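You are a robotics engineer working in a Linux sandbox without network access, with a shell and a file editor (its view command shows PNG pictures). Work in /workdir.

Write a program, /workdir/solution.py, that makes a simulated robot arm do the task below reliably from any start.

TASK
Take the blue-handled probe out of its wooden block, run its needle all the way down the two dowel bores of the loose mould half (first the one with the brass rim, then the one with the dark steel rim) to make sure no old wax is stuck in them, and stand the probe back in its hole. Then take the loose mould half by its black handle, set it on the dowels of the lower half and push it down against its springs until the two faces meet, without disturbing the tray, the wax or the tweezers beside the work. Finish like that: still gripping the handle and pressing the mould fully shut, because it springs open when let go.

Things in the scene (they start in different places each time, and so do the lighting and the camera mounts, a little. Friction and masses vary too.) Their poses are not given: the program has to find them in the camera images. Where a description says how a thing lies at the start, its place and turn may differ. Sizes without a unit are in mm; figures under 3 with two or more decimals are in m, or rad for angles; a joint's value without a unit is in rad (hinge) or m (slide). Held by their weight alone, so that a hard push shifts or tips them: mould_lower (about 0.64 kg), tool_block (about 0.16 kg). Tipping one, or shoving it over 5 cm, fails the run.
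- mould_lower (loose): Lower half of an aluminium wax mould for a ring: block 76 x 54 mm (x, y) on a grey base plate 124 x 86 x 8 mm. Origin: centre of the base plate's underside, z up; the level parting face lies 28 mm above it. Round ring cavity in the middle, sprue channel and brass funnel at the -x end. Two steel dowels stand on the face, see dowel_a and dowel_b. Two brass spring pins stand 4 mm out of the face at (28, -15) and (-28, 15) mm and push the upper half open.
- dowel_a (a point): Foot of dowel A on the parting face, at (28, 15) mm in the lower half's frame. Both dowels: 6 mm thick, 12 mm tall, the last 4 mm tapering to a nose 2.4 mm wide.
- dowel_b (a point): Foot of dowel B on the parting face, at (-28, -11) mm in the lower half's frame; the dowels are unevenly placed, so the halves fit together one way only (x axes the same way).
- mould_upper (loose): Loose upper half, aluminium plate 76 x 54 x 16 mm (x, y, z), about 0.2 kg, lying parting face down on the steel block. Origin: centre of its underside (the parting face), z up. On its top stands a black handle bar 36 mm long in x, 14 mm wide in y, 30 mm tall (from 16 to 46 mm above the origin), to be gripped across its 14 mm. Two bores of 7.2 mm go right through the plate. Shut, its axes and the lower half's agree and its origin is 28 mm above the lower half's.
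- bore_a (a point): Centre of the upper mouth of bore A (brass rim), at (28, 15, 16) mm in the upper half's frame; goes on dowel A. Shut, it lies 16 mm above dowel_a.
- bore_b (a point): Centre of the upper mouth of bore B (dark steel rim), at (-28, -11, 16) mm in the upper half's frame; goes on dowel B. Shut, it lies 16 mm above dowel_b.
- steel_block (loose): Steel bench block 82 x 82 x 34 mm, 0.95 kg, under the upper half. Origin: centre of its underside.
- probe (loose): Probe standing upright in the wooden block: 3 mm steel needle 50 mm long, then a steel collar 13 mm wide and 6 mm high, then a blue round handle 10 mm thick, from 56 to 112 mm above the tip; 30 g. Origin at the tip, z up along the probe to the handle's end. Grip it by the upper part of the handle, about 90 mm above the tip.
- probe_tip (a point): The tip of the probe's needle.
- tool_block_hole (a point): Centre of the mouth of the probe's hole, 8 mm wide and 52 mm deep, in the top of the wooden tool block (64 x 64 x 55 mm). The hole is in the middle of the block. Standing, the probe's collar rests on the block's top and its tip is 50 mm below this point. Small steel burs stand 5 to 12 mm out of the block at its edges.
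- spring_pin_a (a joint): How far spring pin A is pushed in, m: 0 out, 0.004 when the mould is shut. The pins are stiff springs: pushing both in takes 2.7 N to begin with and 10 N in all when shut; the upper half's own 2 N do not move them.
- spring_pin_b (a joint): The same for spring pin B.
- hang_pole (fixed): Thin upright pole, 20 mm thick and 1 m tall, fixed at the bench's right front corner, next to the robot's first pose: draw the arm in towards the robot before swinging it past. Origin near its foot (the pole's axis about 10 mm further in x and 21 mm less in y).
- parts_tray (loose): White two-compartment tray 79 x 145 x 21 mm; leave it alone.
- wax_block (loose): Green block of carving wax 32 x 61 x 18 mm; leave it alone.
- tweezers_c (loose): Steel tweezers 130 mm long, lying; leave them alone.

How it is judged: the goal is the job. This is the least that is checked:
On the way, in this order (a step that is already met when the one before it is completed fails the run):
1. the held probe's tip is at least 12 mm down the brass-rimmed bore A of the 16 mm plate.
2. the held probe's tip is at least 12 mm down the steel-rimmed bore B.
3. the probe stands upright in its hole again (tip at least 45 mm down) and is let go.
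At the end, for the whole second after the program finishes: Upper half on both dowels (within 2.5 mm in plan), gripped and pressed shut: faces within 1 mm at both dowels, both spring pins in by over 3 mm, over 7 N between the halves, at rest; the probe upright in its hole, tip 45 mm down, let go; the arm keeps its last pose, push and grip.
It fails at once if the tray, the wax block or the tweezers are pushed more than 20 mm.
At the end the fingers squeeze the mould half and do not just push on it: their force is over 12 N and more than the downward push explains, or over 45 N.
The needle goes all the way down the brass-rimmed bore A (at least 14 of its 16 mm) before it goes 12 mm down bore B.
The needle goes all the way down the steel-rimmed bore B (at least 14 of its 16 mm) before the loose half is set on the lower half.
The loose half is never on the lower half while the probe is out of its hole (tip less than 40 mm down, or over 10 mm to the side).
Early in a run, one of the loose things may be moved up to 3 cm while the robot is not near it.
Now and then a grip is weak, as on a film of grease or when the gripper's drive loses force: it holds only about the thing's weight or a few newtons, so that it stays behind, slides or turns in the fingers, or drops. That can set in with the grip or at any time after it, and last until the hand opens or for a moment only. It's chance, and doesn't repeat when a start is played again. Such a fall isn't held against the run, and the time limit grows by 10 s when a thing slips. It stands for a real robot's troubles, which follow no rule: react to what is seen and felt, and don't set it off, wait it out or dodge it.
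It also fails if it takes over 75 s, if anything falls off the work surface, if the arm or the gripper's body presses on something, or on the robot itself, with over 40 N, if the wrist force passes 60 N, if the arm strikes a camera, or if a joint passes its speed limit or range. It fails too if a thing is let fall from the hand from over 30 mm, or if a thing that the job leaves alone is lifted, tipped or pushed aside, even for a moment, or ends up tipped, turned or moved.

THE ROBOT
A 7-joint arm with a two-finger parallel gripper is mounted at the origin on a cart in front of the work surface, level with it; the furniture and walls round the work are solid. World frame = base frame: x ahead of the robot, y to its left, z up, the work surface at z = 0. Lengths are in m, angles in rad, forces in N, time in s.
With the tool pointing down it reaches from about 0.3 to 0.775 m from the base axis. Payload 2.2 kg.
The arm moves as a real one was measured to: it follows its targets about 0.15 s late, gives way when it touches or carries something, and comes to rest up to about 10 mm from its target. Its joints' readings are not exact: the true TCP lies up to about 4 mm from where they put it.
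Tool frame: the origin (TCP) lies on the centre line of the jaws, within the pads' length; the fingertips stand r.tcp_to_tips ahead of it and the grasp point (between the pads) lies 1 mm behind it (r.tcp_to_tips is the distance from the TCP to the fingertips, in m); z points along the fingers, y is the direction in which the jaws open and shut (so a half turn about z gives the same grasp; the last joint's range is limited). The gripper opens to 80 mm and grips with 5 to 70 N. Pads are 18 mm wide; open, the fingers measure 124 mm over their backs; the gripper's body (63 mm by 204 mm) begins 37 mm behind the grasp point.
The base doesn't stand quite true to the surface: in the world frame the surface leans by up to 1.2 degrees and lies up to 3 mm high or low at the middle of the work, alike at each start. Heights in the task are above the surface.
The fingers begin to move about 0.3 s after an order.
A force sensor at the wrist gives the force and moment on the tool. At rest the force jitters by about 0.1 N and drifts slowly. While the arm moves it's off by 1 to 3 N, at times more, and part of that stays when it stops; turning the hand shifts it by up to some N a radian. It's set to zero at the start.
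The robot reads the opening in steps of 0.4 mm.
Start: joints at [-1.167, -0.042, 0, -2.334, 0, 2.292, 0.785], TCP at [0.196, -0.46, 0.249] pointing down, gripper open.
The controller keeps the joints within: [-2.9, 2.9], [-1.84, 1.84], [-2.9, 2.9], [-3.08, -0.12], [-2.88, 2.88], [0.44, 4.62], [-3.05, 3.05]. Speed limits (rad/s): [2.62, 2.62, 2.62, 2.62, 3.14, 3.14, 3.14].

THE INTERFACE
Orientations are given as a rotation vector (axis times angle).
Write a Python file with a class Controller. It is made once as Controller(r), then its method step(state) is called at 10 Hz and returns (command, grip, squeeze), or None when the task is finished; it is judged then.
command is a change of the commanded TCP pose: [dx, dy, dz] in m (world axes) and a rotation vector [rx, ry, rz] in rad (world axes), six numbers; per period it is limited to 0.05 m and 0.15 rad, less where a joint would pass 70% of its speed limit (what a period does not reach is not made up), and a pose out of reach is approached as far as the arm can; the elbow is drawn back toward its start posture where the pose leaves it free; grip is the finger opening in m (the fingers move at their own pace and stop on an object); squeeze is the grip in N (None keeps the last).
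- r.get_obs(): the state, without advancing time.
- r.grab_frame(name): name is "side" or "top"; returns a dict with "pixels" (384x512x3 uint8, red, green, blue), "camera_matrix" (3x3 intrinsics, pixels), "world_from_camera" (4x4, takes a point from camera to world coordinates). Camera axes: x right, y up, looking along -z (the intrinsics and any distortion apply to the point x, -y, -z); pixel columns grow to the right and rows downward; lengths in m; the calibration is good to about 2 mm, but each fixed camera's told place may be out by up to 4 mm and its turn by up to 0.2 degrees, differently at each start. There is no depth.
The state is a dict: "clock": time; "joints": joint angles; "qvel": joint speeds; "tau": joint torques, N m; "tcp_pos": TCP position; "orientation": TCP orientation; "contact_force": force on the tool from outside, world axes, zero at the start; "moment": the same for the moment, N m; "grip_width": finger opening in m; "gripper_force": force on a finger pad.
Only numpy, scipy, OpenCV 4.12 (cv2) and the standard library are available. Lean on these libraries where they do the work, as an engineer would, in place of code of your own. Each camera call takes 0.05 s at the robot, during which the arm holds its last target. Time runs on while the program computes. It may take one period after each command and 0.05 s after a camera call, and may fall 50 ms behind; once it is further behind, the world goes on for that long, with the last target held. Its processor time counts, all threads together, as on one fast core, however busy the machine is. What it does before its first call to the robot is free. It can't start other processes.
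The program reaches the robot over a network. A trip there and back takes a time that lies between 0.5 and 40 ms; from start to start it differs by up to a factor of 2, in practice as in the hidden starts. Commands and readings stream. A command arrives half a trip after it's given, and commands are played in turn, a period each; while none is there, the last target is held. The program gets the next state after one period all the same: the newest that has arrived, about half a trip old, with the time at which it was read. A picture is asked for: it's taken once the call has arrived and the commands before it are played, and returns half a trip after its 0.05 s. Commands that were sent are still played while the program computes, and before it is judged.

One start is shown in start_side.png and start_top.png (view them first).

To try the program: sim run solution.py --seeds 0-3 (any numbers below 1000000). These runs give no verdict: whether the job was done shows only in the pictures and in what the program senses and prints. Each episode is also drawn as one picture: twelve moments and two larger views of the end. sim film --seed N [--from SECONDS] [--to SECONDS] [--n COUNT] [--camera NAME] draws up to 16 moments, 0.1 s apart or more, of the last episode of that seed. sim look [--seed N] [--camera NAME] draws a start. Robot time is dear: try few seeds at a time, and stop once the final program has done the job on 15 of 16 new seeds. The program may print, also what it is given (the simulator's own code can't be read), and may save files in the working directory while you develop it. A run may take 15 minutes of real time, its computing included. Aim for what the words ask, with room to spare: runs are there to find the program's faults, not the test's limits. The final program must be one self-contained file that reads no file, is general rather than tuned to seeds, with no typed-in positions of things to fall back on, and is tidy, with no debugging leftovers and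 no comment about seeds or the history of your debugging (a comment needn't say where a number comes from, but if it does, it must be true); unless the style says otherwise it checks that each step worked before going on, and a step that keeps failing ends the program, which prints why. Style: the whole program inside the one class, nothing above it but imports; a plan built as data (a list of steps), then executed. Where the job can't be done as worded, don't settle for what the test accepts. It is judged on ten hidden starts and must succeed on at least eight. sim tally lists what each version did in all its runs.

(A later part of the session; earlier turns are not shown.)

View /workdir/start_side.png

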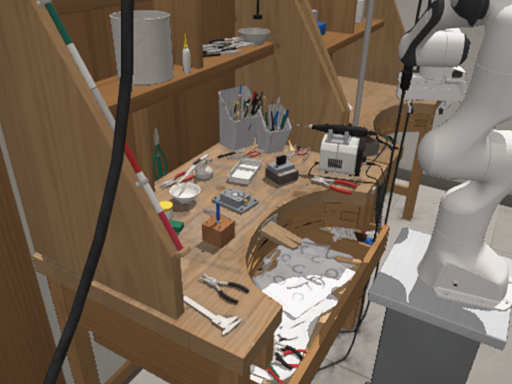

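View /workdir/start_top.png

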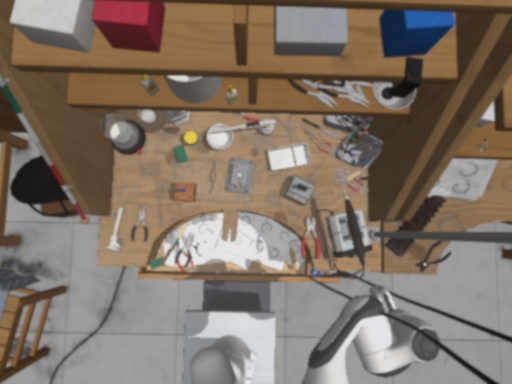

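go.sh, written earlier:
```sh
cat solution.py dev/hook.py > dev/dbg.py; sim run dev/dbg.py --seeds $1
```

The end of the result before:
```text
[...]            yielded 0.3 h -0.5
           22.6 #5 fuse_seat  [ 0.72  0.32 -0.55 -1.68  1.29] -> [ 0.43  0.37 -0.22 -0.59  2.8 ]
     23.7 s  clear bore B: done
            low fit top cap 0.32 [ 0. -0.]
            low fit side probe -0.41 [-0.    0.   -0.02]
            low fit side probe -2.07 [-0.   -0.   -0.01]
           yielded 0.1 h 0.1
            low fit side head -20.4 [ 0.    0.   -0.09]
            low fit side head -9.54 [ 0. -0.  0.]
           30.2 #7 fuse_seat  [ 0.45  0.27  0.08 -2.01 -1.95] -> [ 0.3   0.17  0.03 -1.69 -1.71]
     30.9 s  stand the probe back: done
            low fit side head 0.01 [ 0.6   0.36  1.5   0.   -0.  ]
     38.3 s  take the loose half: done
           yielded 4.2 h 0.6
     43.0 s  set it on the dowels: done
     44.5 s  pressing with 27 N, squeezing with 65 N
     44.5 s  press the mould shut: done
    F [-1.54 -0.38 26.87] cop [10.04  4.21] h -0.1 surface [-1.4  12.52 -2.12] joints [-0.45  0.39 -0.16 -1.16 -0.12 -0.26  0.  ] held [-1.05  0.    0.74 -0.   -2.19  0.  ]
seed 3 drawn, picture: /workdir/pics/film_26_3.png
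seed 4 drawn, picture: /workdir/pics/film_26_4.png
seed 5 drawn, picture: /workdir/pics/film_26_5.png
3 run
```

```bash
cd /workdir; python3 dev/vw.py 2736617:4:5:6:7:8:9:14:15:22:23:24:25 2736637:5:6:7; python3 dev/tr.py 2736617 23 30.5 | cut -c1-150
```

View /workdir/pics/vw.png

View /workdir/pics/film_26_4.png

```text
23.1 [597.7   7.1 120.3] e [-0.4  0.2  7.6] [0.7 0.6 0.1] F [-0.7 -0.3  3.7] [-1 17  1] 8.7 65 
23.2 [597.9   7.1 120.8] e [-0.7  0.2 11.1] [0.7 1.4 0.1] F [-0.0  0.0 -0.2] [-2  3  1] 8.7 65 
23.3 [598.3   7.3 123.4] e [-1.3 -0.0 12.6] [ 0.4  3.6 -0.2] F [ 0.2  0.6 -0.3] [-1  1  0] 8.7 65 
23.4 [598.6   7.5 127.8] e [-1.7 -0.3 10.8] [-0.0  4.8 -0.5] F [ 0.3 -0.5 -0.5] [0 1 0] 8.7 65 
23.5 [598.6   7.7 132.8] e [-1.8 -0.5 11.0] [-0.4  5.3 -0.7] F [ 0.1 -0.2 -0.2] [-1  0  1] 8.7 65 
23.6 [598.5   7.8 137.2] e [-1.7 -0.6 14.5] [-0.7  5.4 -0.8] F [-0.0 -0.2 -0.1] [-1  1  0] 8.7 65 
23.7 [598.6   7.8 140.7] e [-1.8 -0.7 21.5] [-1.0  5.3 -0.9] F [ 0.0 -0.5 -0.3] [-1  2  1] 8.7 65 
23.8 [599.7   7.9 145.7] e [-2.9 -0.8 24.3] [-1.4  5.7 -1.1] F [ 0.3 -0.7 -0.2] [-2  3  1] 8.7 65 
23.9 [601.3   8.1 153.8] e [-4.6 -1.0 21.4] [-1.9  6.5 -1.4] F [ 0.6 -0.5 -0.0] [-2 -1  0] 8.7 65 
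24.0 [601.3   8.3 163.8] e [-4.6 -1.3 14.1] [-2.6  6.3 -1.6] F [ 0.4 -0.4 -0.6] [-1  0  0] 8.7 65 
24.1 [600.2   8.4 172.7] e [-3.3 -1.5  8.6] [-3.3  5.0 -1.9] F [0.9 0.1 1.4] [-1  2  0] 8.7 65 
24.2 [599.4   8.5 178.4] e [-2.4 -1.6  9.7] [-3.7  4.0 -2.1] F [1.0 0.1 0.4] [-2  1  1] 8.7 65 
24.3 [598.9   8.5 180.7] e [-2.2  3.9 14.1] [-3.6  3.0 -2.2] F [ 0.0 -0.5  0.2] [-1  1  0] 8.7 65 
24.4 [599.1   8.5 183.0] e [-3.0 14.9 18.6] [-3.3  3.5 -2.1] F [-0.4 -0.1 -1.2] [-1  5  1] 8.7 65 
24.5 [600.5  10.3 188.8] e [-5.5 29.4 16.2] [-4.0  5.0 -3.8] F [ 0.7 -0.7 -1.0] [-12  -1   0] 8.7 65 
24.6 [600.4  18.3 196.2] e [-6.8 43.0  8.8] [-7.2  5.1 -7.3] F [ 0.1 -0.3 -0.8] [-10  -4  -1] 8.7 65 
24.7 [598.5  32.4 202.9] e [-6.1 50.5  2.1] [-10.0   3.4 -10.4] F [ 0.9  0.9 -0.7] [-10   1   0] 8.7 65 
24.8 [597.3  52.2 206.8] e [-6.3 52.5 -1.9] [-11.2   6.4 -12.7] F [ 0.8 -0.6  2.0] [-8 -1  0] 8.7 65 
24.9 [594.3  75.3 206.6] e [-4.6 51.4 -1.6] [ -9.7   5.0 -14.6] F [ 0.1 -0.9  0.1] [ 0 -2  0] 8.7 65 
25.0 [590.9  98.2 205.5] e [-2.2 50.5 -0.5] [ -8.4   2.7 -15.7] F [ 0.0 -1.6  0.3] [0 5 0] 8.7 65 
25.1 [589.4 119.9 204.9] e [-2.0 50.6  0.1] [ -9.5   2.6 -16.0] F [ 0.3 -1.7  0.0] [-2  0  1] 8.7 65 
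25.2 [588.4 141.0 204.8] e [-2.2 51.3  0.1] [-10.4   1.0 -15.8] F [ 0.7  0.3 -0.2] [-3 -1  1] 8.7 65 
25.3 [587.2 162.4 205.0] e [-2.2 51.7  0.0] [-10.9   0.4 -15.7] F [1.2 1.0 0.1] [-4 -1  0] 8.7 65 
25.4 [585.4 184.2 205.1] e [-1.7 51.8 -0.1] [-11.2   0.2 -16.0] F [ 0.1  1.1 -0.5] [-3  0  0] 8.7 65 
25.5 [583.5 206.0 205.3] e [-1.1 51.8 -0.3] [-11.3   0.4 -16.2] F [-1.5 -0.6 -0.7] [-3  0  0] 8.7 65 
25.6 [581.7 227.6 205.5] e [-0.6 52.1 -0.5] [-11.4   0.7 -16.4] F [ 1.2  0.1 -0.7] [-3  0  0] 8.7 65 
25.7 [579.9 249.0 205.7] e [-0.2 52.6 -0.7] [-11.6   1.0 -16.5] F [ 0.1 -1.2  0.2] [-3  0  1] 8.7 65 
25.8 [578.2 270.4 205.8] e [ 0.2 53.0 -0.8] [-11.8   1.3 -16.6] F [-0.8 -0.4 -0.4] [-4  0  0] 8.7 65 
25.9 [576.4 291.9 205.9] e [ 1.0 48.0 -4.0] [-12.1   1.5 -16.7] F [ 1.4 -1.5  0.9] [-3  0  0] 8.7 65 
26.0 [574.7 313.3 206.0] e [  2.1  37.4 -10.2] [-12.3   1.7 -16.9] F [-1.1 -0.3  1.5] [-3  0  1] 8.7 65 
26.1 [573.2 332.9 205.2] e [  3.2  23.4 -15.5] [-11.1   1.8 -14.5] F [-0.2 -0.4  0.7] [4 1 0] 8.7 65 
26.2 [572.6 347.4 201.4] e [  3.7   9.1 -17.8] [-9.0  2.2 -8.9] F [0.1 0.8 0.2] [7 1 0] 8.7 65 
26.3 [572.7 355.5 194.1] e [  3.8   1.3 -13.6] [-5.4 -0.1 -3.7] F [-0.9  0.7 -0.5] [ 3  5 -1] 8.7 65 
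26.4 [574.1 358.3 185.9] e [ 2.5 -1.3 -5.4] [-3.9 -0.7 -3.6] F [-0.9  0.4 -0.6] [5 0 1] 8.7 65 
26.5 [575.6 357.1 179.2] e [ 1.2 -0.1  1.4] [-2.9 -1.8 -1.0] F [-1.2  0.2 -0.7] [ 1 -1  0] 8.7 65 
26.6 [576.6 355.1 177.4] e [0.1 2.2 3.1] [-0.6 -2.6  2.6] F [ 0.2 -0.7 -0.6] [-8  4  0] 8.7 65 
26.7 [578.7 355.3 179.8] e [-2.3  1.8  0.7] [-2.4  1.6  6.2] F [ 1.1 -0.3  0.4] [-2 -1  0] 8.7 65 
26.8 [579.5 355.7 181.3] e [-3.2  1.4 -0.8] [-3.0  2.6  6.3] F [0.2 0.0 0.3] [ 0 -1  0] 8.7 65 
26.9 [579.3 355.8 181.2] e [-2.9  1.2 -0.7] [-2.8  2.4  6.0] F [-0.2  0.3  0.4] [ 0 -2  0] 8.7 65 
27.0 [578.4 356.2 180.6] e [-2.0  0.9 -0.1] [-2.1  1.3  4.9] F [-0.2  0.1  0.3] [-1  0  0] 8.7 65 
27.1 [577.8 356.5 180.2] e [-1.4  0.7  0.4] [-1.0  0.8  3.9] F [-0.2 -0.2  0.0] [0 1 0] 8.7 65 
27.2 [577.8 356.6 180.1] e [-1.3  0.7  0.4] [0.0 1.3 3.6] F [0.0 0.3 0.1] [0 0 0] 8.7 65 
27.3 [577.7 356.7 180.0] e [-1.2  0.7  0.5] [0.6 1.4 3.9] F [ 0.1 -0.1  0.1] [-1  0  0] 8.7 65 
27.4 [577.4 356.8 179.7] e [-0.2  4.2  1.0] [32.7 -6.1  5.6] F [ 0.2 -0.2  0.1] [-1  0  1] 8.7 65 
27.7 [577.4 356.8 179.6] e [ 1.4 11.3  1.4] [ 95.6 -20.3   5.7] F [ 0.1 -0.1  0.2] [-2  0  0] 8.7 65 
27.8 [577.1 358.1 179.6] e [ 3.3 16.1 -4.3] [148.2 -36.3   5.6] F [-0.1 -0.9  1.0] [-7  3 -1] 8.7 65 
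27.9 [578.3 361.2 179.2] e [  2.1  13.0 -10.1] [141.0 -34.2   1.6] F [0.2 1.1 1.2] [-2  3  0] 8.7 65 
28.0 [579.7 361.9 176.5] e [ -0.3   7.6 -14.3] [ 88.5 -22.7  -0.2] F [-0.0 -0.3  0.1] [-13   0  -1] 8.7 65 
28.1 [579.9 360.6 169.9] e [-1.3  4.5 -8.4] [ 39.7 -13.9  -0.9] F [0.4 0.8 0.6] [-23   1   0] 8.7 65 
28.2 [578.4 358.2 162.5] e [-0.2  4.7 -1.3] [14.6 -9.7 -0.6] F [-0.9 -0.4  0.5] [-33   5   1] 8.7 65 
28.3 [577.2 357.6 158.1] e [0.5 4.9 3.0] [ 9.1 -4.9  4.9] F [-0.4 -1.8 -0.6] [-35   8   0] 8.7 65 
28.4 [576.9 359.1 158.6] e [0.6 3.2 2.4] [ 7.1 -4.9 16.5] F [0.3 0.3 0.3] [-31  11  -1] 8.7 65 
28.5 [578.3 360.6 160.7] e [-1.1  1.6  0.3] [ 4.4 -1.5 18.1] F [ 0.1  0.1 -0.2] [-29   4  -2] 8.7 65 
28.6 [578.4 361.1 161.2] e [-1.2  1.0 -0.2] [ 3.7 -0.4 15.1] F [-0.0 -0.1 -0.1] [-28   7  -1] 8.7 65 
28.7 [578.1 361.1 160.9] e [-0.9  0.9  0.1] [ 4.0 -0.5 12.8] F [ 0.2 -0.7  0.3] [-29   6  -1] 8.7 65 
28.8 [577.7 360.9 160.5] e [-0.5  1.2  0.5] [ 4.5 -1.3 12.7] F [-0.0 -0.4 -0.0] [-30   8   0] 8.7 65 
28.9 [577.7 361.0 160.5] e [-0.4  1.1  0.5] [ 4.5 -1.3 12.4] F [-0.1 -0.2  0.1] [-30   7  -1] 8.7 65 
29.0 [577.6 361.1 160.5] e [-0.4  1.0  0.5] [ 4.4 -1.2 11.8] F [ 0.2 -0.2  0.2] [-29   7  -1] 8.7 65 
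29.1 [577.9 361.1 161.0] e [-0.1  2.0 -2.5] [27.2 -5.9 11.2] F [-0.1 -0.1  0.1] [ 0 -1  0] 8.7 65 
29.4 [577.9 361.1 161.0] e [-0.1  2.0 -5.4] [27.2 -5.8 10.5] F [ 0.2 -0.3 -0.0] [-1  0  0] 8.7 65 
29.5 [577.6 361.5 160.4] e [ 0.2  1.0 -7.8] [21.2 -4.7  5.3] F [ 0.7 -0.0  0.8] [ 2 -2  0] 8.7 65 
29.6 [576.2 361.3 157.2] e [ 1.5  0.1 -7.7] [ 9.5 -2.6 -1.6] F [-0.3 -0.6 -0.5] [-2  2  1] 8.7 65 
29.7 [575.4 360.4 152.8] e [ 2.3  0.9 -6.2] [ 7.7 -1.9 -1.7] F [ 0.5 -0.6 -0.4] [-7  2  0] 8.7 65 
29.8 [575.9 360.4 149.4] e [ 1.6  0.9 -5.7] [ 6.9  0.2 -0.1] F [ 0.3 -0.9  0.2] [-5  0  0] 8.7 65 
29.9 [576.3 360.4 146.8] e [ 1.0  0.8 -6.1] [6.3 1.8 1.1] F [ 0.3 -0.2  0.9] [-4 -1  0] 8.7 65 
30.0 [576.5 360.4 144.4] e [ 0.7  0.8 -6.6] [6.1 2.2 1.9] F [ 0.0 -0.5  0.3] [-4  1  0] 8.7 65 
30.1 [577.0 360.6 142.6] e [ 0.1  0.6 -0.4] [5.5 3.4 2.8] F [-0.9 -0.7  3.9] [ 7 15  4] 8.7 65 T
30.2 [577.4 360.9 142.5] e [-0.3  0.1 -0.4] [4.8 4.5 2.9] F [-0.7 -1.0  4.7] [ 6 12  3] 8.7 65 T
30.3 [577.3 360.9 142.5] e [-0.1  0.2  1.3] [5.0 3.5 2.8] F [-0.2 -0.7  4.2] [7 7 3] 8.7 65 
30.5 [577.2 360.9 142.5] e [0.0 0.2 4.6] [5.3 2.7 2.6] F [-0.1 -0.7  3.6] [ 6 -7 -1] 8.7 65
```

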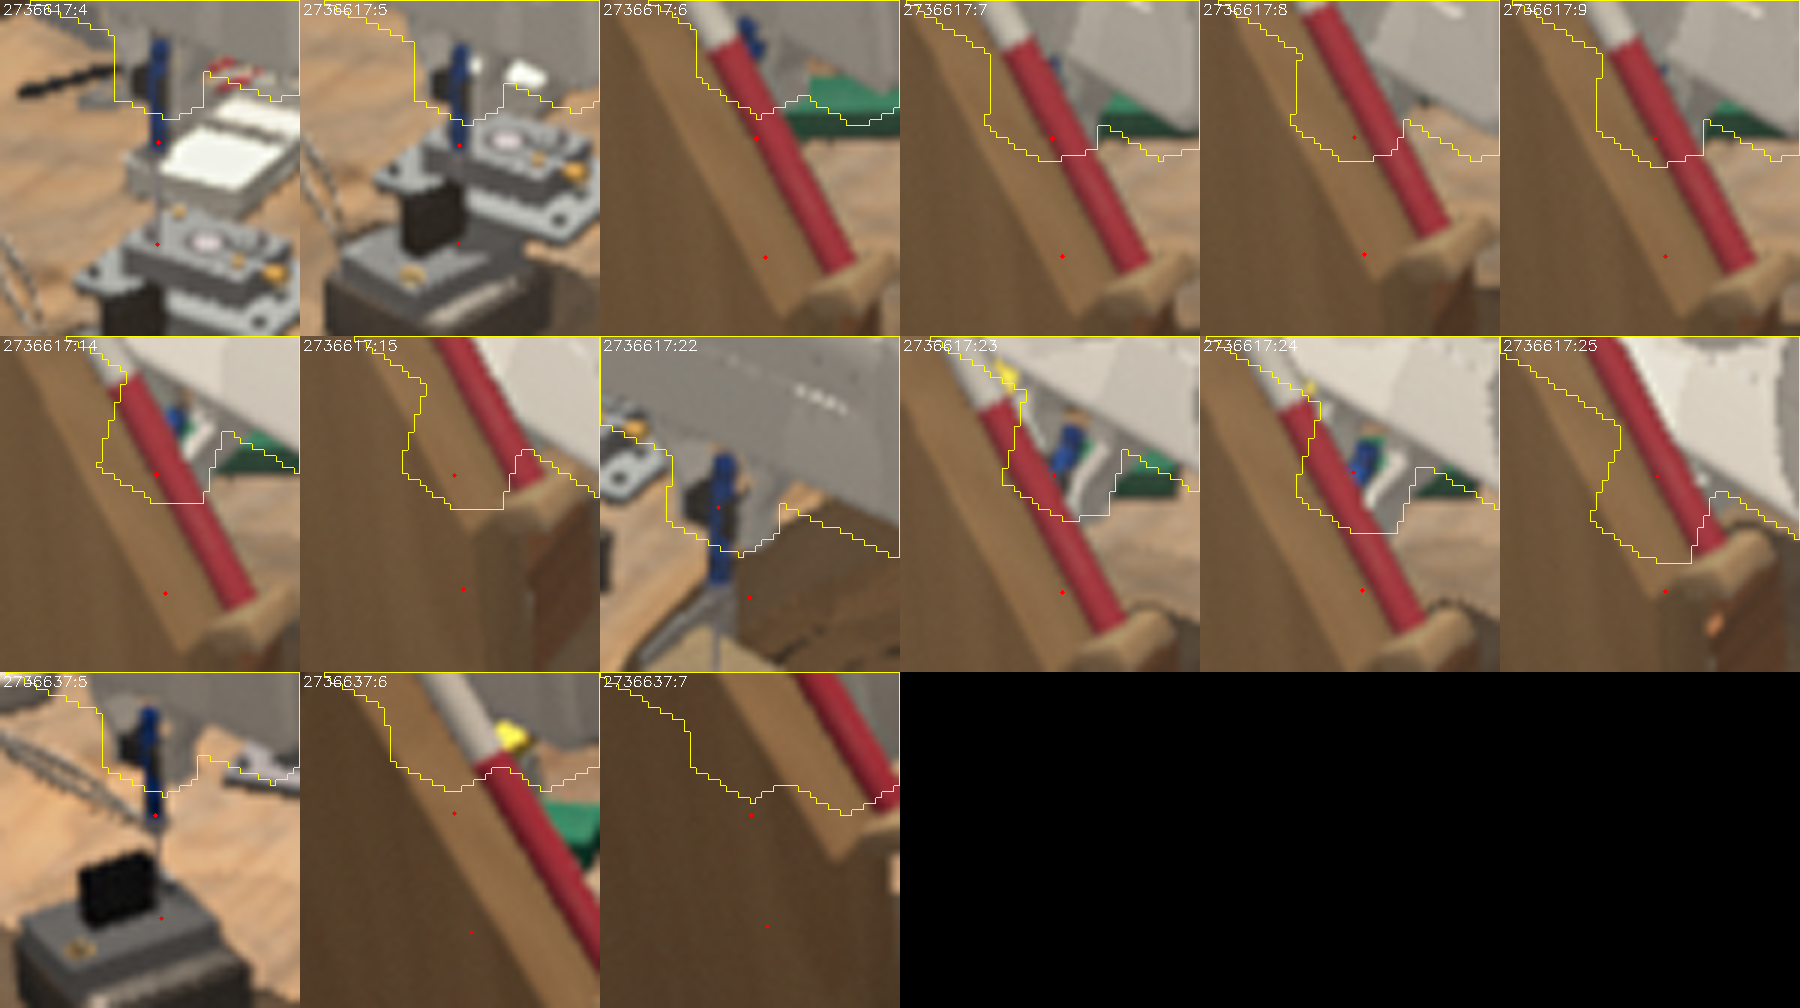

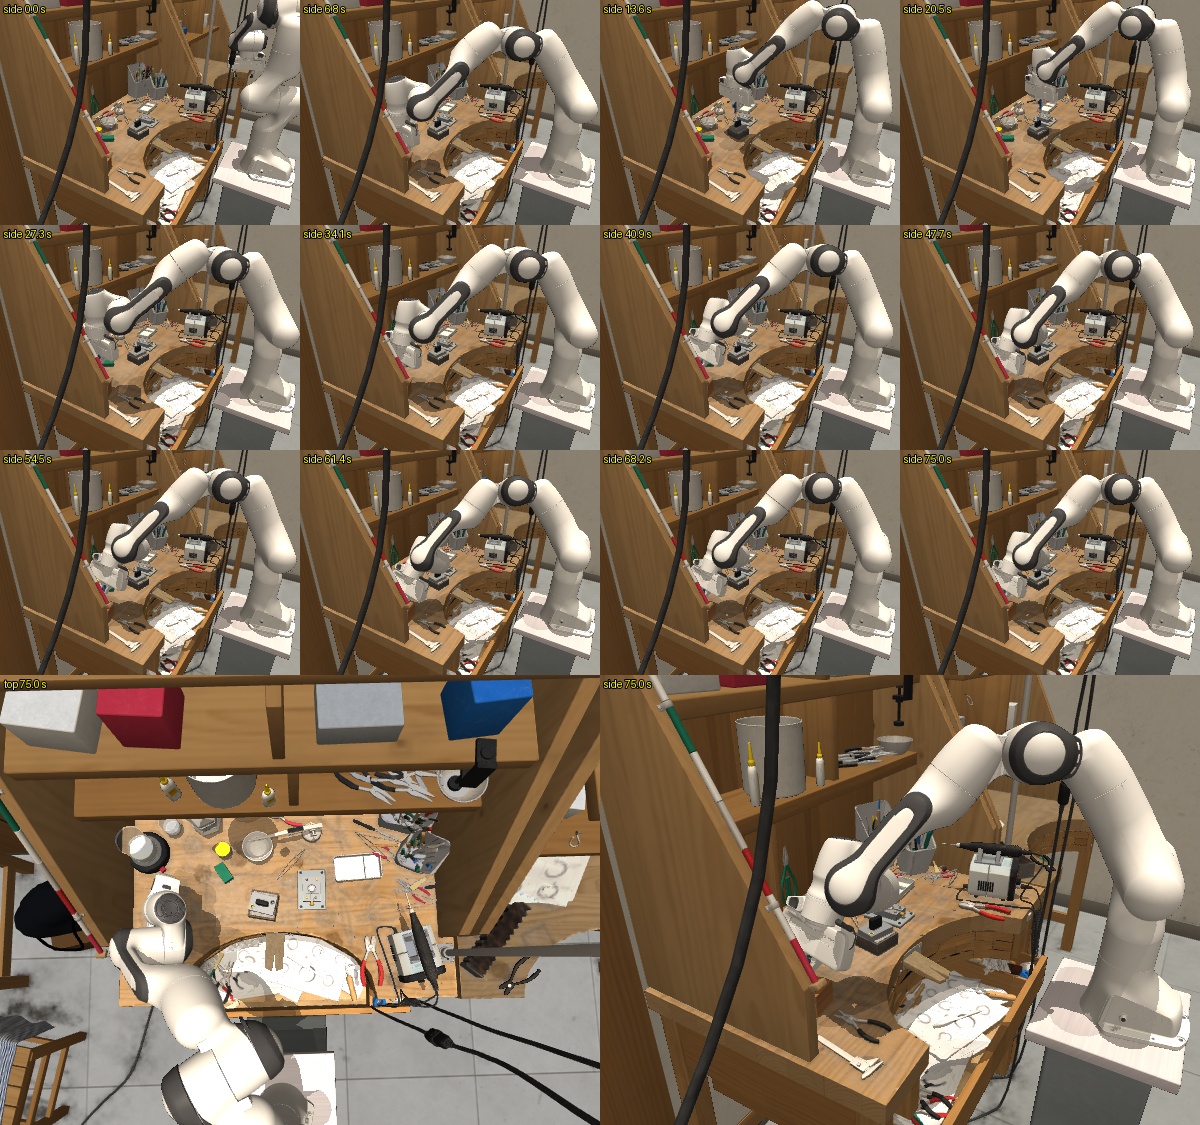

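```bash
cd /workdir; python3 - <<'E'
from dev.ed import edit
edit([
(("    def clear_bore(self","    def take_half"),'''    def clear_bore(self, bore):
        """Runs the needle down to the steel block; stopped by the plate, it tries nearby."""
        def bottom(x=None):
            return self.turned(self.part("upper", x) @ self.pose(*self.BORES[bore]), self.PROBE_YAW)
        if bore in self.cleared:
            return
        hover = self.PLATE + 0.042
        yield from self.carry(bottom(), hover)
        self.snap("top", "side")
        self.see_cap()
        if self.see_probe():
            raise self.Failed("aiming anew")
        if not self.refresh("upper") and not self.looks_unmoved("upper"):
            yield from self.survey()
            yield from self.carry(bottom(), hover)
        missed = []
        while len(missed) < 5:
            felt = (yield from self.feel(bottom(), self.PLATE, 3.0, missed)) is not None
            self.snap("side")
            slipped = self.see_probe(self.height_above(bottom()) < self.PLATE / 2)
            height = self.height_above(bottom())
            if felt and abs(height) < 0.006 or slipped and abs(height) < 0.003:
                self.fuse_seat(bottom, (0.0013, 0.0013, 0.0004))
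                self.cleared.add(bore)
                break
            if abs(height - self.PLATE) > 0.005:
                break
            yield from self.back_off(bottom, self.PLATE, missed)
        self.loosen("upper", [0.0003, 0.0003, 0.005, 0])
        yield from self.move(self.raised(self.aim, self.PLATE), speed=0.045, stop=False)
        yield from self.move(self.raised(self.aim, hover - self.height_above(bottom(), self.aim)), speed=0.12)
        if bore not in self.cleared:
            if missed:
                yield from self.survey()
            raise self.Failed(f"the needle stopped {height * 1e3:.1f} mm above the bottom")

    def return_probe(self):
        """By touch, since the bench's side panel may hide the block from the side camera."""
        yield from self.settle(0.002)
        self.snap("side")
        self.see_probe()
        yield from self.carry(self.hole(), self.NEEDLE + 0.025)
        missed = []
        while len(missed) < 3:
            yield from self.feel(self.hole(), self.NEEDLE, 3.0, missed)
            height = self.height_above(self.hole())
            if height < self.NEEDLE / 2:
                yield from self.release()
                self.probe_in_block = True
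                self.loosen("upper", [0.001, 0.001, 0.02, 0])
                self.forget("upper")
                return
            if abs(height - self.NEEDLE) > 0.004:
                break
            yield from self.back_off(self.hole, self.NEEDLE, missed)
        yield from self.survey()
        raise self.Failed(f"the probe stopped {height * 1e3:.1f} mm too high")

'''),
(("    def insert_probe(self","    def feel("),'''    def back_off(self, seat, mouth, missed):
        """Notes that the held thing was stopped at the height `mouth`, and lifts it clear."""
        self.say("missed the hole")
        self.fuse_seat(lambda x: self.raised(seat(x), mouth), (0.05, 0.05, 0.0005))
        missed.append(self.held_spot())
        yield from self.move(self.raised(self.aim, 0.006), speed=0.06)

'''),
('''            self.say(f"stopped {height * 1e3:.1f} mm above the lower half")
''',''),
('''            missed.append(self.held_spot())
            yield from self.move(self.raised(self.aim, self.DOWEL + 0.006 - height), speed=0.06)
''','''            yield from self.back_off(self.shut, self.DOWEL, missed)
'''),
('"it does not go on the dowels"','f"it stopped {height * 1e3:.1f} mm above the lower half"'),
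('''    def height_above(self, seat):
        return self.held_pose()[2, 3] - seat[2, 3]''','''    def height_above(self, seat, hand=None):
        return ((self.hand() if hand is None else hand) @ self.in_hand())[2, 3] - seat[2, 3]'''),
('''        yield from self.regrip_on_dowels()
        raise self.Failed(why, "press the mould shut")''','''        if height > 0 and self.regripped:
            yield from self.put_half_back()
            raise self.Failed(why, "take the loose half")
        yield from self.regrip_on_dowels()
        raise self.Failed(why)'''),
("        self.half_stand = None\n","        self.half_stand, self.regripped = None, False\n"),
("        self.fuse_grasp_of_half()\n","        self.fuse_grasp_of_half()\n        self.regripped = False\n"),
("(0.0005, 0.0005, 0.0003), 0.003)\n","(0.0005, 0.0005, 0.0003), 0.003)\n        self.regripped = True\n"),
(('    def see_probe(self','        start, pivot'),'''    def see_probe(self, in_bore=False):
        """Measures where the held probe is. Returns whether it has slipped in the fingers."""
'''),
('''        model = "head" if hidden > 0.035 else "probe"
''',''),
("[(model, moved(p))]",'[("probe", moved(p))]'),
("            tries.append((score - handicap, moved(p)))","            tries.append((score - handicap if self.shows_blue(moved(p)) else 0.0, moved(p)))"),
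('[5.0 if model == "head" else 0.7 if hidden > 0.005 else 0.4, 5.0, 0.25, 0.35]','[0.7 if in_bore else 0.4, 5.0, 0.25, 0.4]'),
("    def blue_in_hand(self",'''    def shows_blue(self, probe):
        """Whether the side camera sees the handle's blue begin just above the collar of this pose."""
        uv = self.project("side", self.apply(probe, [[[0, 0, z] for z in (0.04, 0.045, 0.06, 0.064)]]))
        blue = cv2.remap(self.blueness("side"), np.float32(uv), None, cv2.INTER_LINEAR)[0]
        return blue[2:].mean() > blue[:2].mean() + 0.1 and blue[2:].mean() > 0.15

    def blue_in_hand(self'''),
])
E
cat > dev/blue.py <<'E'
from vw import *
for n in sys.argv[1:]:
    log,ev=pickle.load(open(f'data/run{n}.pkl','rb'))
    for i,e in enumerate(ev[:9]):
        if e['held']!='probe':continue
        c=load(e);uv=c.project("side", c.apply(c.held_pose(), [[[0, 0, z] for z in (0.04, 0.045, 0.06, 0.064)]]))
        b=cv2.remap(c.blueness("side"), np.float32(uv), None, cv2.INTER_LINEAR)[0]
        out=[]
        for dz,pt in((0,0),(.012,0),(-.015,0),(0,.25),(.005,-.1)):
            c=load(e);h=c.value('held').copy();c.x[c.at['held'][2]]+=dz;c.x[c.at['held'][4]]+=pt;c.say=lambda t:0
            s=c.see_probe();d=c.value('held')-h;out.append(f'{int(s)} z{d[2]*1e3:5.1f} tip{(d[0]-d[4]*.09)*1e3:5.1f}')
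        print(n,i,b,' | '.join(out))
E
python3 dev/blue.py 0 100 2736687 2736617 2736637
```

```text
0 2 [-0.05 -0.05  0.56  0.66] 0 z -0.4 tip -1.2 | 1 z -3.7 tip -2.0 | 1 z -4.4 tip -2.1 | 1 z -4.1 tip -2.7 | 1 z -3.9 tip -1.9
0 3 [-0.21 -0.19  0.46  0.69] 0 z -0.1 tip  0.1 | 1 z  3.2 tip  1.8 | 0 z-15.0 tip  0.0 | 0 z  0.0 tip-22.5 | 0 z  5.8 tip  7.8
0 4 [-0.05 -0.05  0.31  0.49] 0 z  0.6 tip  0.6 | 1 z  5.5 tip  2.6 | 1 z  5.3 tip  2.8 | 1 z  5.4 tip  2.4 | 0 z  4.8 tip  7.9
0 5 [-0.25 -0.28  0.56  0.64] 0 z -0.0 tip  0.1 | 1 z  0.8 tip  0.6 | 1 z -1.2 tip  0.7 | 1 z -1.0 tip  0.3 | 1 z  0.7 tip  0.7
0 6 [-0.11 -0.11  0.65  0.66] 0 z  0.0 tip  0.0 | 0 z 12.0 tip  0.0 | 0 z-15.0 tip  0.0 | 0 z  0.0 tip-22.5 | 0 z  5.0 tip  8.9
0 7 [-0.18 -0.1   0.65  0.65] 0 z  0.0 tip  0.0 | 0 z 12.0 tip  0.0 | 0 z-15.0 tip  0.0 | 0 z  0.0 tip-22.5 | 0 z  5.0 tip  9.0
0 8 [-0.75 -0.46  0.64  0.62] 0 z -0.0 tip  0.0 | 1 z  0.7 tip -0.5 | 1 z  0.1 tip -0.9 | 1 z  0.4 tip -0.8 | 0 z  4.9 tip  9.8
100 2 [-0.26 -0.2   0.58  0.62] 0 z -0.2 tip -0.1 | 1 z -0.3 tip -0.1 | 1 z -1.5 tip -0.2 | 1 z -1.2 tip -0.6 | 1 z -1.0 tip  0.1
100 3 [-0.07 -0.07  0.56  0.65] 0 z -0.1 tip  0.3 | 0 z 12.0 tip  0.0 | 0 z-15.0 tip  0.0 | 1 z -0.1 tip  2.7 | 0 z  5.0 tip  8.6
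100 4 [-0.12 -0.19  0.58  0.57] 0 z -0.1 tip  0.0 | 1 z  3.0 tip -0.3 | 1 z -0.9 tip -4.8 | 1 z -0.6 tip -5.2 | 1 z -0.6 tip -4.7
100 5 [-0.03 -0.03  0.53  0.54] 0 z  0.2 tip -0.2 | 0 z 12.0 tip  0.0 | 1 z -0.0 tip -1.3 | 0 z  0.0 tip-22.5 | 1 z  0.4 tip  0.1
100 6 [-0.06 -0.09  0.6   0.6 ] 0 z -0.0 tip  0.1 | 1 z  0.4 tip  0.3 | 1 z -0.0 tip  0.0 | 1 z  0.1 tip -0.4 | 1 z -0.7 tip -0.4
100 7 [-0.74 -0.29  0.53  0.59] 0 z -0.0 tip  0.0 | 1 z  0.7 tip  2.1 | 1 z  0.4 tip  1.4 | 1 z  0.6 tip  1.0 | 1 z  0.3 tip  2.2
2736687 2 [-0.16 -0.12  0.51  0.51] 0 z  0.1 tip -0.1 | 1 z  3.1 tip  0.8 | 1 z  0.5 tip  0.3 | 1 z  1.0 tip -0.3 | 0 z  4.8 tip  8.2
2736687 3 [-0.05 -0.04  0.53  0.52] 0 z -0.0 tip -0.0 | 1 z  2.2 tip  1.7 | 1 z  1.5 tip  1.5 | 1 z  1.9 tip -5.2 | 0 z  5.2 tip  8.3
2736687 4 [-0.19 -0.16  0.48  0.49] 0 z -0.0 tip -0.0 | 1 z -1.3 tip -0.5 | 1 z -1.9 tip -0.6 | 1 z -1.6 tip -1.1 | 1 z  2.2 tip  0.0
2736687 5 [-0.08 -0.08  0.5   0.52] 0 z -0.0 tip  0.1 | 1 z  1.2 tip  1.2 | 1 z -1.0 tip  0.9 | 1 z -0.7 tip  0.4 | 1 z  1.0 tip  1.1
2736687 6 [-0.23 -0.25  0.49  0.54] 0 z -0.1 tip -0.2 | 1 z -2.7 tip -0.3 | 1 z -3.1 tip -0.4 | 1 z -3.0 tip -0.7 | 1 z -0.5 tip -0.2
2736687 7 [-0.48 -0.38  0.55  0.53] 0 z  0.3 tip -0.2 | 1 z  0.1 tip -3.7 | 1 z -0.5 tip -3.8 | 1 z -0.3 tip-13.4 | 1 z -0.0 tip -3.6
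2736617 2 [-0.27 -0.22  0.33  0.42] 0 z -0.2 tip -0.2 | 1 z -0.3 tip -0.3 | 1 z -1.3 tip -0.7 | 1 z -0.9 tip -1.2 | 0 z  3.3 tip  7.7
2736617 3 [-0.08 -0.08  0.35  0.37] 0 z  0.0 tip -0.0 | 0 z 12.0 tip  0.0 | 0 z-15.0 tip  0.0 | 1 z  1.0 tip -0.0 | 1 z  0.8 tip  1.5
2736617 4 [-0.09 -0.09  0.37  0.44] 0 z -0.4 tip  0.3 | 1 z -3.0 tip  1.2 | 1 z -3.5 tip  1.1 | 1 z -3.3 tip  0.7 | 1 z -3.2 tip  1.4
2736617 5 [-0.08 -0.09  0.42  0.42] 0 z  0.1 tip -0.1 | 1 z -0.9 tip  4.8 | 1 z -1.5 tip  4.8 | 1 z -1.2 tip  4.3 | 1 z -1.0 tip  5.0
2736617 6 [-0.59 -0.59 -0.81 -0.85] 0 z  0.0 tip  0.0 | 0 z 12.0 tip  0.0 | 0 z-15.0 tip  0.0 | 0 z  0.0 tip-22.5 | 0 z  5.0 tip  9.0
2736617 7 [-0.59 -0.62 -0.82 -0.83] 0 z  0.0 tip  0.0 | 0 z 12.0 tip  0.0 | 0 z-15.0 tip  0.0 | 0 z  0.0 tip-22.5 | 0 z  5.0 tip  9.0
2736617 8 [-0.57 -0.58 -0.6  -0.63] 0 z  0.0 tip  0.0 | 0 z 12.0 tip  0.0 | 0 z-15.0 tip  0.0 | 0 z  0.0 tip-22.5 | 0 z  5.0 tip  9.0
2736637 2 [-0.43 -0.2   0.55  0.46] 0 z  0.4 tip -1.0 | 1 z  0.4 tip -1.8 | 1 z -0.7 tip -2.4 | 1 z -0.5 tip -2.8 | 1 z -0.0 tip -2.0
2736637 3 [-0.09 -0.15  0.5   0.59] 0 z  0.5 tip -0.4 | 1 z  0.2 tip -3.0 | 1 z -0.4 tip -3.0 | 1 z -0.2 tip -3.5 | 1 z -0.0 tip  0.1
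2736637 4 [-0.37 -0.31  0.5   0.62] 0 z -0.3 tip  0.2 | 1 z -1.5 tip  0.5 | 1 z -2.0 tip  0.4 | 1 z -1.8 tip  0.0 | 1 z -1.2 tip  0.7
2736637 5 [-0.38 -0.27  0.54  0.65] 0 z -0.0 tip  0.0 | 1 z -1.6 tip -0.1 | 1 z -2.2 tip -0.2 | 1 z -1.9 tip -0.7 | 1 z -0.7 tip  1.2
2736637 6 [-0.65 -0.67 -0.64 -0.63] 0 z  0.0 tip  0.0 | 0 z 12.0 tip  0.0 | 0 z-15.0 tip  0.0 | 0 z  0.0 tip-22.5 | 0 z  5.0 tip  9.0
2736637 7 [-0.59 -0.59 -0.59 -0.6 ] 0 z  0.0 tip  0.0 | 0 z 12.0 tip  0.0 | 0 z-15.0 tip  0.0 | 0 z  0.0 tip-22.5 | 0 z  5.0 tip  9.0
```

```bash
cd /workdir; python3 - <<'E'
from dev.ed import edit
edit([
(("        sigmas = [0.7 if in_bore","    def shows_blue"),'''        needle_clear = score > 0.42 and not in_bore
        sigmas = [0.4 if needle_clear else 3.0, 5.0, 0.25, 0.4]
        def residual(x):
            return (self.project("side", self.apply(self.held_pose(x), marks), x) - pixels).ravel()
        self.loosen("held", [0.0001, 0, 0.0002, 0, 0.001, 0])
        if score < 0.2 or self.fuse(residual, sigmas, gate=4.5):
            return False
        self.say("the probe has slipped in the fingers")
        self.loosen("held", [0.0005, 0, 0.015, 0, 0.01, 0])
        if not self.fuse(residual, sigmas, gate=3):
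            self.loosen("held", [0.001, 0, 0, 0, 0.2, 0])
            self.fuse(residual, sigmas)
        return True

'''),
("blue[:2].mean() + 0.1 and blue[2:].mean() > 0.15","blue[:2].mean() + 0.25 and blue[2:].mean() > 0.2"),
('''        if self.see_probe():
            raise self.Failed("aiming anew")
''','''        for _ in range(3):
            if not self.see_probe():
                break
            yield from self.carry(bottom(), hover)
            self.snap("top", "side")
'''),
])
E
python3 dev/blue.py 100 2736687 2736617 2736637 | cut -c1-12,38-
```

```bash
cd /workdir; bash dev/go.sh 7-12 | grep -v "low fit\|: done"
```

```text
100 2 [-0.260.2 tip -0.1 | 1 z -0.5 tip -0.1 | 1 z -1.2 tip -0.1 | 1 z -1.2 tip -0.4 | 1 z -1.0 tip -0.0
100 3 [-0.070.1 tip  0.3 | 1 z  0.0 tip  0.3 | 1 z -0.2 tip  0.2 | 1 z -0.0 tip  2.7 | 0 z  5.0 tip  8.6
100 4 [-0.120.1 tip  0.0 | 1 z  2.8 tip  0.1 | 1 z -0.6 tip -1.8 | 1 z -0.6 tip -4.7 | 1 z -0.7 tip -4.5
100 5 [-0.030.2 tip -0.2 | 1 z  0.5 tip -0.4 | 1 z  0.3 tip -0.6 | 1 z  0.0 tip -3.4 | 1 z  0.4 tip -0.2
100 6 [-0.060.0 tip  0.1 | 1 z  0.4 tip  0.0 | 1 z  0.3 tip -0.0 | 1 z  0.2 tip -0.2 | 1 z -0.7 tip -0.6
100 7 [-0.740.0 tip  0.0 | 1 z  0.6 tip  0.4 | 1 z  0.6 tip  0.2 | 1 z  0.7 tip  1.1 | 1 z  0.4 tip  1.9
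2736687 2 [- z  0.1 tip -0.1 | 1 z  2.8 tip  0.2 | 1 z  0.8 tip  0.1 | 1 z  1.0 tip  0.1 | 0 z  4.8 tip  8.2
2736687 3 [- z -0.0 tip -0.0 | 1 z  1.8 tip  0.5 | 1 z  1.6 tip  0.4 | 1 z  1.8 tip -4.8 | 0 z  5.2 tip  8.3
2736687 4 [- z -0.0 tip -0.0 | 1 z -1.5 tip -0.1 | 1 z -1.7 tip -0.2 | 1 z -1.7 tip -0.8 | 1 z  2.2 tip -0.1
2736687 5 [- z -0.0 tip  0.1 | 1 z  1.2 tip  0.1 | 1 z -0.7 tip  0.1 | 1 z -0.7 tip  0.5 | 1 z  1.0 tip  0.8
2736687 6 [- z -0.1 tip -0.2 | 1 z -2.7 tip -0.3 | 1 z -2.9 tip -0.3 | 1 z -3.0 tip -0.6 | 1 z -0.5 tip -0.3
2736687 7 [- z  0.3 tip -0.2 | 1 z  0.6 tip -1.5 | 1 z  0.4 tip -1.4 | 1 z -0.5 tip-12.6 | 1 z -0.1 tip -3.6
2736617 2 [- z -0.2 tip -0.2 | 1 z -0.5 tip -0.4 | 1 z -0.9 tip -0.5 | 1 z -0.8 tip -0.8 | 0 z  3.3 tip  7.7
2736617 3 [- z  0.0 tip -0.0 | 1 z -0.6 tip  0.2 | 1 z -0.9 tip  0.2 | 1 z  1.0 tip  0.3 | 1 z  0.8 tip  1.4
2736617 4 [- z -0.4 tip  0.3 | 1 z -3.2 tip  0.3 | 1 z -3.5 tip  0.2 | 1 z -3.3 tip  0.9 | 1 z -3.3 tip  1.2
2736617 5 [- z  0.1 tip -0.1 | 1 z -1.4 tip  1.3 | 1 z -1.7 tip  1.2 | 1 z -1.1 tip  4.3 | 1 z -0.4 tip  7.5
2736617 6 [- z  0.0 tip  0.0 | 0 z 12.0 tip  0.0 | 0 z-15.0 tip  0.0 | 0 z  0.0 tip-22.5 | 0 z  5.0 tip  9.0
2736617 7 [- z  0.0 tip  0.0 | 0 z 12.0 tip  0.0 | 0 z-15.0 tip  0.0 | 0 z  0.0 tip-22.5 | 0 z  5.0 tip  9.0
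2736617 8 [- z  0.0 tip  0.0 | 0 z 12.0 tip  0.0 | 0 z-15.0 tip  0.0 | 0 z  0.0 tip-22.5 | 0 z  5.0 tip  9.0
2736637 2 [- z  0.4 tip -1.0 | 1 z  0.5 tip -1.2 | 1 z -0.1 tip -1.3 | 1 z -0.4 tip -2.5 | 1 z  0.0 tip -2.1
2736637 3 [- z  0.5 tip -0.4 | 1 z  0.5 tip -1.1 | 1 z  0.3 tip -1.0 | 1 z -0.2 tip -3.2 | 1 z -0.0 tip -0.1
2736637 4 [- z -0.3 tip  0.2 | 1 z -1.7 tip  0.2 | 1 z -1.9 tip  0.2 | 1 z -1.8 tip  0.3 | 1 z -1.3 tip  0.6
2736637 5 [- z -0.0 tip  0.0 | 1 z -1.8 tip  0.0 | 1 z -2.1 tip -0.0 | 1 z -2.0 tip -0.4 | 1 z -0.7 tip  1.1
2736637 6 [- z  0.0 tip  0.0 | 0 z 12.0 tip  0.0 | 0 z-15.0 tip  0.0 | 0 z  0.0 tip-22.5 | 0 z  5.0 tip  9.0
2736637 7 [- z  0.0 tip  0.0 | 0 z 12.0 tip  0.0 | 0 z-15.0 tip  0.0 | 0 z  0.0 tip-22.5 | 0 z  5.0 tip  9.0
```

```text
seed 7: ran (56.31 s, 1.69 s of it while the program computed)
  peaks (forces smoothed over 0.04 s; joint_speed as a share of its limit): {'wrist_N': 29.44, 'joint_speed': 0.43}
  printed:
    log 2758659
      4.8 s  the lower has moved
           9.0 #1 fuse_seat  [-0.9  -0.08 -1.15  1.81  3.02] -> [-0.22  0.05 -0.    0.01  0.17]
           yielded 0.4 h -5.4
           17.5 #3 fuse_seat  [ 0.47 -2.65 -4.87 -0.43  2.95] -> [-0.62  0.1  -0.53 -3.82  5.  ]
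           yielded 0.0 h -0.9
           22.9 #5 fuse_seat  [ 0.48 -0.46 -0.86 -0.61 -0.73] -> [ 0.25 -0.15 -0.33  2.49 -1.09]
           yielded 0.1 h -3.0
     40.3 s  take the loose half: its weight is not felt
           yielded 3.2 h -1.7
     55.0 s  pressing with 26 N, squeezing with 65 N
    F [-4.62 -1.22 25.51] cop [ 0.25 -6.19] h -2.5 surface [-2.32 17.89 -5.97] joints [ 2.66 -0.49  2.14 -0.63 -0.7   0.65  0.  ] held [  -0.51    0.     -0.02   -0.     -0.15 3141.59]
seed 8: ran (46.41 s, 1.87 s of it while the program computed)
  peaks (forces smoothed over 0.04 s; joint_speed as a share of its limit): {'wrist_N': 28.44, 'joint_speed': 0.42}
  printed:
    log 2758658
      5.0 s  the lower has moved
           9.3 #1 fuse_seat  [-0.5  -0.35 -0.88  2.36 -0.52] -> [-0.08  0.01 -0.    0.99 -0.35]
           yielded -0.0 h -0.7
           17.0 #3 fuse_seat  [ 0.37  0.31 -0.93 -0.69  1.2 ] -> [ 0.14  0.38 -0.12 -2.28  3.  ]
           yielded 0.4 h -1.1
           22.9 #5 fuse_seat  [ 0.72 -0.27 -0.99 -1.86 -1.85] -> [ 0.45 -0.03 -0.39  2.34 -1.27]
           yielded -0.0 h 0.2
           yielded 3.3 h 0.1
     45.1 s  pressing with 25 N, squeezing with 65 N
    F [-2.24 -1.37 25.59] cop [11.31  0.41] h -1.0 surface [ 0.21  8.71 -1.39] joints [ 1.11 -0.69  0.25 -0.93 -0.14  0.33  0.  ] held [   0.94   -0.      0.67    0.      1.26 3141.59]
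seed 9: ran (46.71 s, 2.07 s of it while the program computed)
  peaks (forces smoothed over 0.04 s; joint_speed as a share of its limit): {'wrist_N': 27.0, 'joint_speed': 0.42}
  printed:
    log 2758685
      5.1 s  the lower has moved
           9.4 #1 fuse_seat  [-0.52 -0.47 -1.    2.31  0.77] -> [-0.09  0.01 -0.    1.14 -0.3 ]
           yielded 0.2 h -0.5
           16.5 #3 fuse_seat  [ 0.54  0.61 -0.57 -1.25 -0.83] -> [ 0.37  0.55 -0.17 -1.45  1.27]
           yielded 0.1 h 0.5
           22.4 #5 fuse_seat  [ 0.29 -0.15  0.38  0.09 -2.66] -> [ 0.23 -0.11  0.14  1.64 -3.06]
           yielded 0.0 h -0.3
           yielded 3.1 h 0.5
     45.4 s  pressing with 25 N, squeezing with 65 N
    F [-0.5  -0.9  25.45] cop [11.12  1.72] h -0.6 surface [-2.21  9.88  0.48] joints [ 1.12 -0.04  0.73  0.23 -0.19 -0.24  0.  ] held [  -0.28    0.      0.69   -0.     -0.8  3141.59]
seed 10: ran (45.92 s, 1.81 s of it while the program computed)
  peaks (forces smoothed over 0.04 s; joint_speed as a share of its limit): {'wrist_N': 27.59, 'joint_speed': 0.43}
  printed:
    log 2758613
      4.9 s  the lower has moved
           9.2 #1 fuse_seat  [-0.84 -0.19 -1.05  2.36  1.47] -> [-0.19  0.04 -0.    0.76 -0.12]
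           14.2 #2 see_probe ('side', 'probe', 0.57) [-0.08 -1.96 -0.04 -2.03] -> [ 0.   -1.06 -0.03 -1.06]
           yielded 0.3 h 3.0
           17.1 #3 see_probe ('side', 'probe', 0.6) [-0.46 -1.04 -0.2  -1.07] -> [-0.38 -0.71 -0.13 -0.73]
           17.1 #3 fuse_seat  [ 0.13 -0.45  2.18  0.19  2.75] -> [ 0.34 -0.71  0.31  2.1  -0.46]
           yielded 0.0 h 0.6
           22.4 #5 fuse_seat  [ 0.47 -0.51  0.49 -1.24  0.14] -> [ 0.38 -0.34  0.19 -2.64 -0.39]
           yielded 0.1 h 5.2
           yielded 3.0 h 2.0
     44.6 s  pressing with 25 N, squeezing with 65 N
    F [-2.23 -1.77 25.86] cop [14.08  9.81] h 1.1 surface [-0.03 -3.02 -0.4 ] joints [-0.27  0.14 -0.58 -2.27 -0.16 -0.77 -0.01] held [   0.17   -0.      0.57    0.      0.53 3141.59]
seed 11: ran (46.34 s, 1.77 s of it while the program computed)
  peaks (forces smoothed over 0.04 s; joint_speed as a share of its limit): {'wrist_N': 29.02, 'joint_speed': 0.44}
  printed:
    log 2765664
      4.8 s  the lower has moved
           9.2 #1 fuse_seat  [-0.76 -0.67 -0.77  2.82  0.75] -> [-0.13  0.01 -0.    0.8  -0.25]
           yielded 0.3 h 0.5
           15.9 #3 fuse_seat  [ 0.31  0.27  0.58 -0.02 -2.38] -> [ 0.34  0.03  0.1  -2.17 -2.37]
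           yielded 0.3 h 0.2
           22.0 #5 fuse_seat  [ 0.44 -0.13  0.17 -0.55  1.78] -> [ 0.33 -0.11  0.06  0.06  1.31]
           yielded 0.0 h 2.3
           yielded 1.0 h 9.5
     41.1 s  missed the hole
           41.1 #7 fuse_seat  [ 0.13 -0.46 -2.48 -4.73  0.15] -> [ -0.13  -0.27  -0.29 -16.43   5.23]
           yielded 4.6 h 8.0
     45.0 s  pressing with 27 N, squeezing with 65 N
    F [-4.34 -0.34 27.43] cop [15.46 10.23] h 0.3 surface [ 0.05 10.06  5.97] joints [ 0.28 -0.79  0.32  0.15 -0.09  0.44  0.  ] held [ -0.19   0.     1.28   0.   -10.52   0.  ]
seed 12: ran (49.48 s, 1.75 s of it while the program computed)
  peaks (forces smoothed over 0.04 s; joint_speed as a share of its limit): {'wrist_N': 24.33, 'joint_speed': 0.44}
  printed:
    log 2766072
      4.9 s  the lower has moved
           9.5 #1 fuse_seat  [-0.6  -0.98 -1.06  3.04  0.79] -> [-0.07 -0.01 -0.    1.45 -0.43]
           15.0 #2 see_probe ('side', 'probe', 0.6) [-0.27  1.58 -0.44  1.63] -> [ 0.02  0.3  -0.05  0.27]
           yielded 4.0 h -4.2
           18.7 #3 fuse_seat  [ 0.09 -2.47 -3.55 -0.82  3.28] -> [-0.63 -0.16 -0.23 -1.86  4.88]
           yielded 0.2 h -0.9
           24.2 #5 fuse_seat  [ 0.54 -0.83 -0.73  0.01  1.2 ] -> [ 0.31 -0.37 -0.23  3.42  0.38]
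           yielded -0.1 h -3.5
           yielded 2.5 h -0.8
     48.1 s  pressing with 26 N, squeezing with 65 N
    F [-3.75  0.23 25.79] cop [  0.83 -11.97] h -2.2 surface [-0.92 18.36 -3.01] joints [ 1.1   0.08  0.86 -0.84 -0.59  0.3  -0.  ] held [-0.65 -0.    0.88  0.   -2.07  0.  ]
seed 7 drawn, picture: /workdir/pics/film_32_7.png
seed 8 drawn, picture: /workdir/pics/film_32_8.png
seed 9 drawn, picture: /workdir/pics/film_32_9.png
seed 10 drawn, picture: /workdir/pics/film_32_10.png
seed 11 drawn, picture: /workdir/pics/film_32_11.png
seed 12 drawn, picture: /workdir/pics/film_32_12.png
6 run
```

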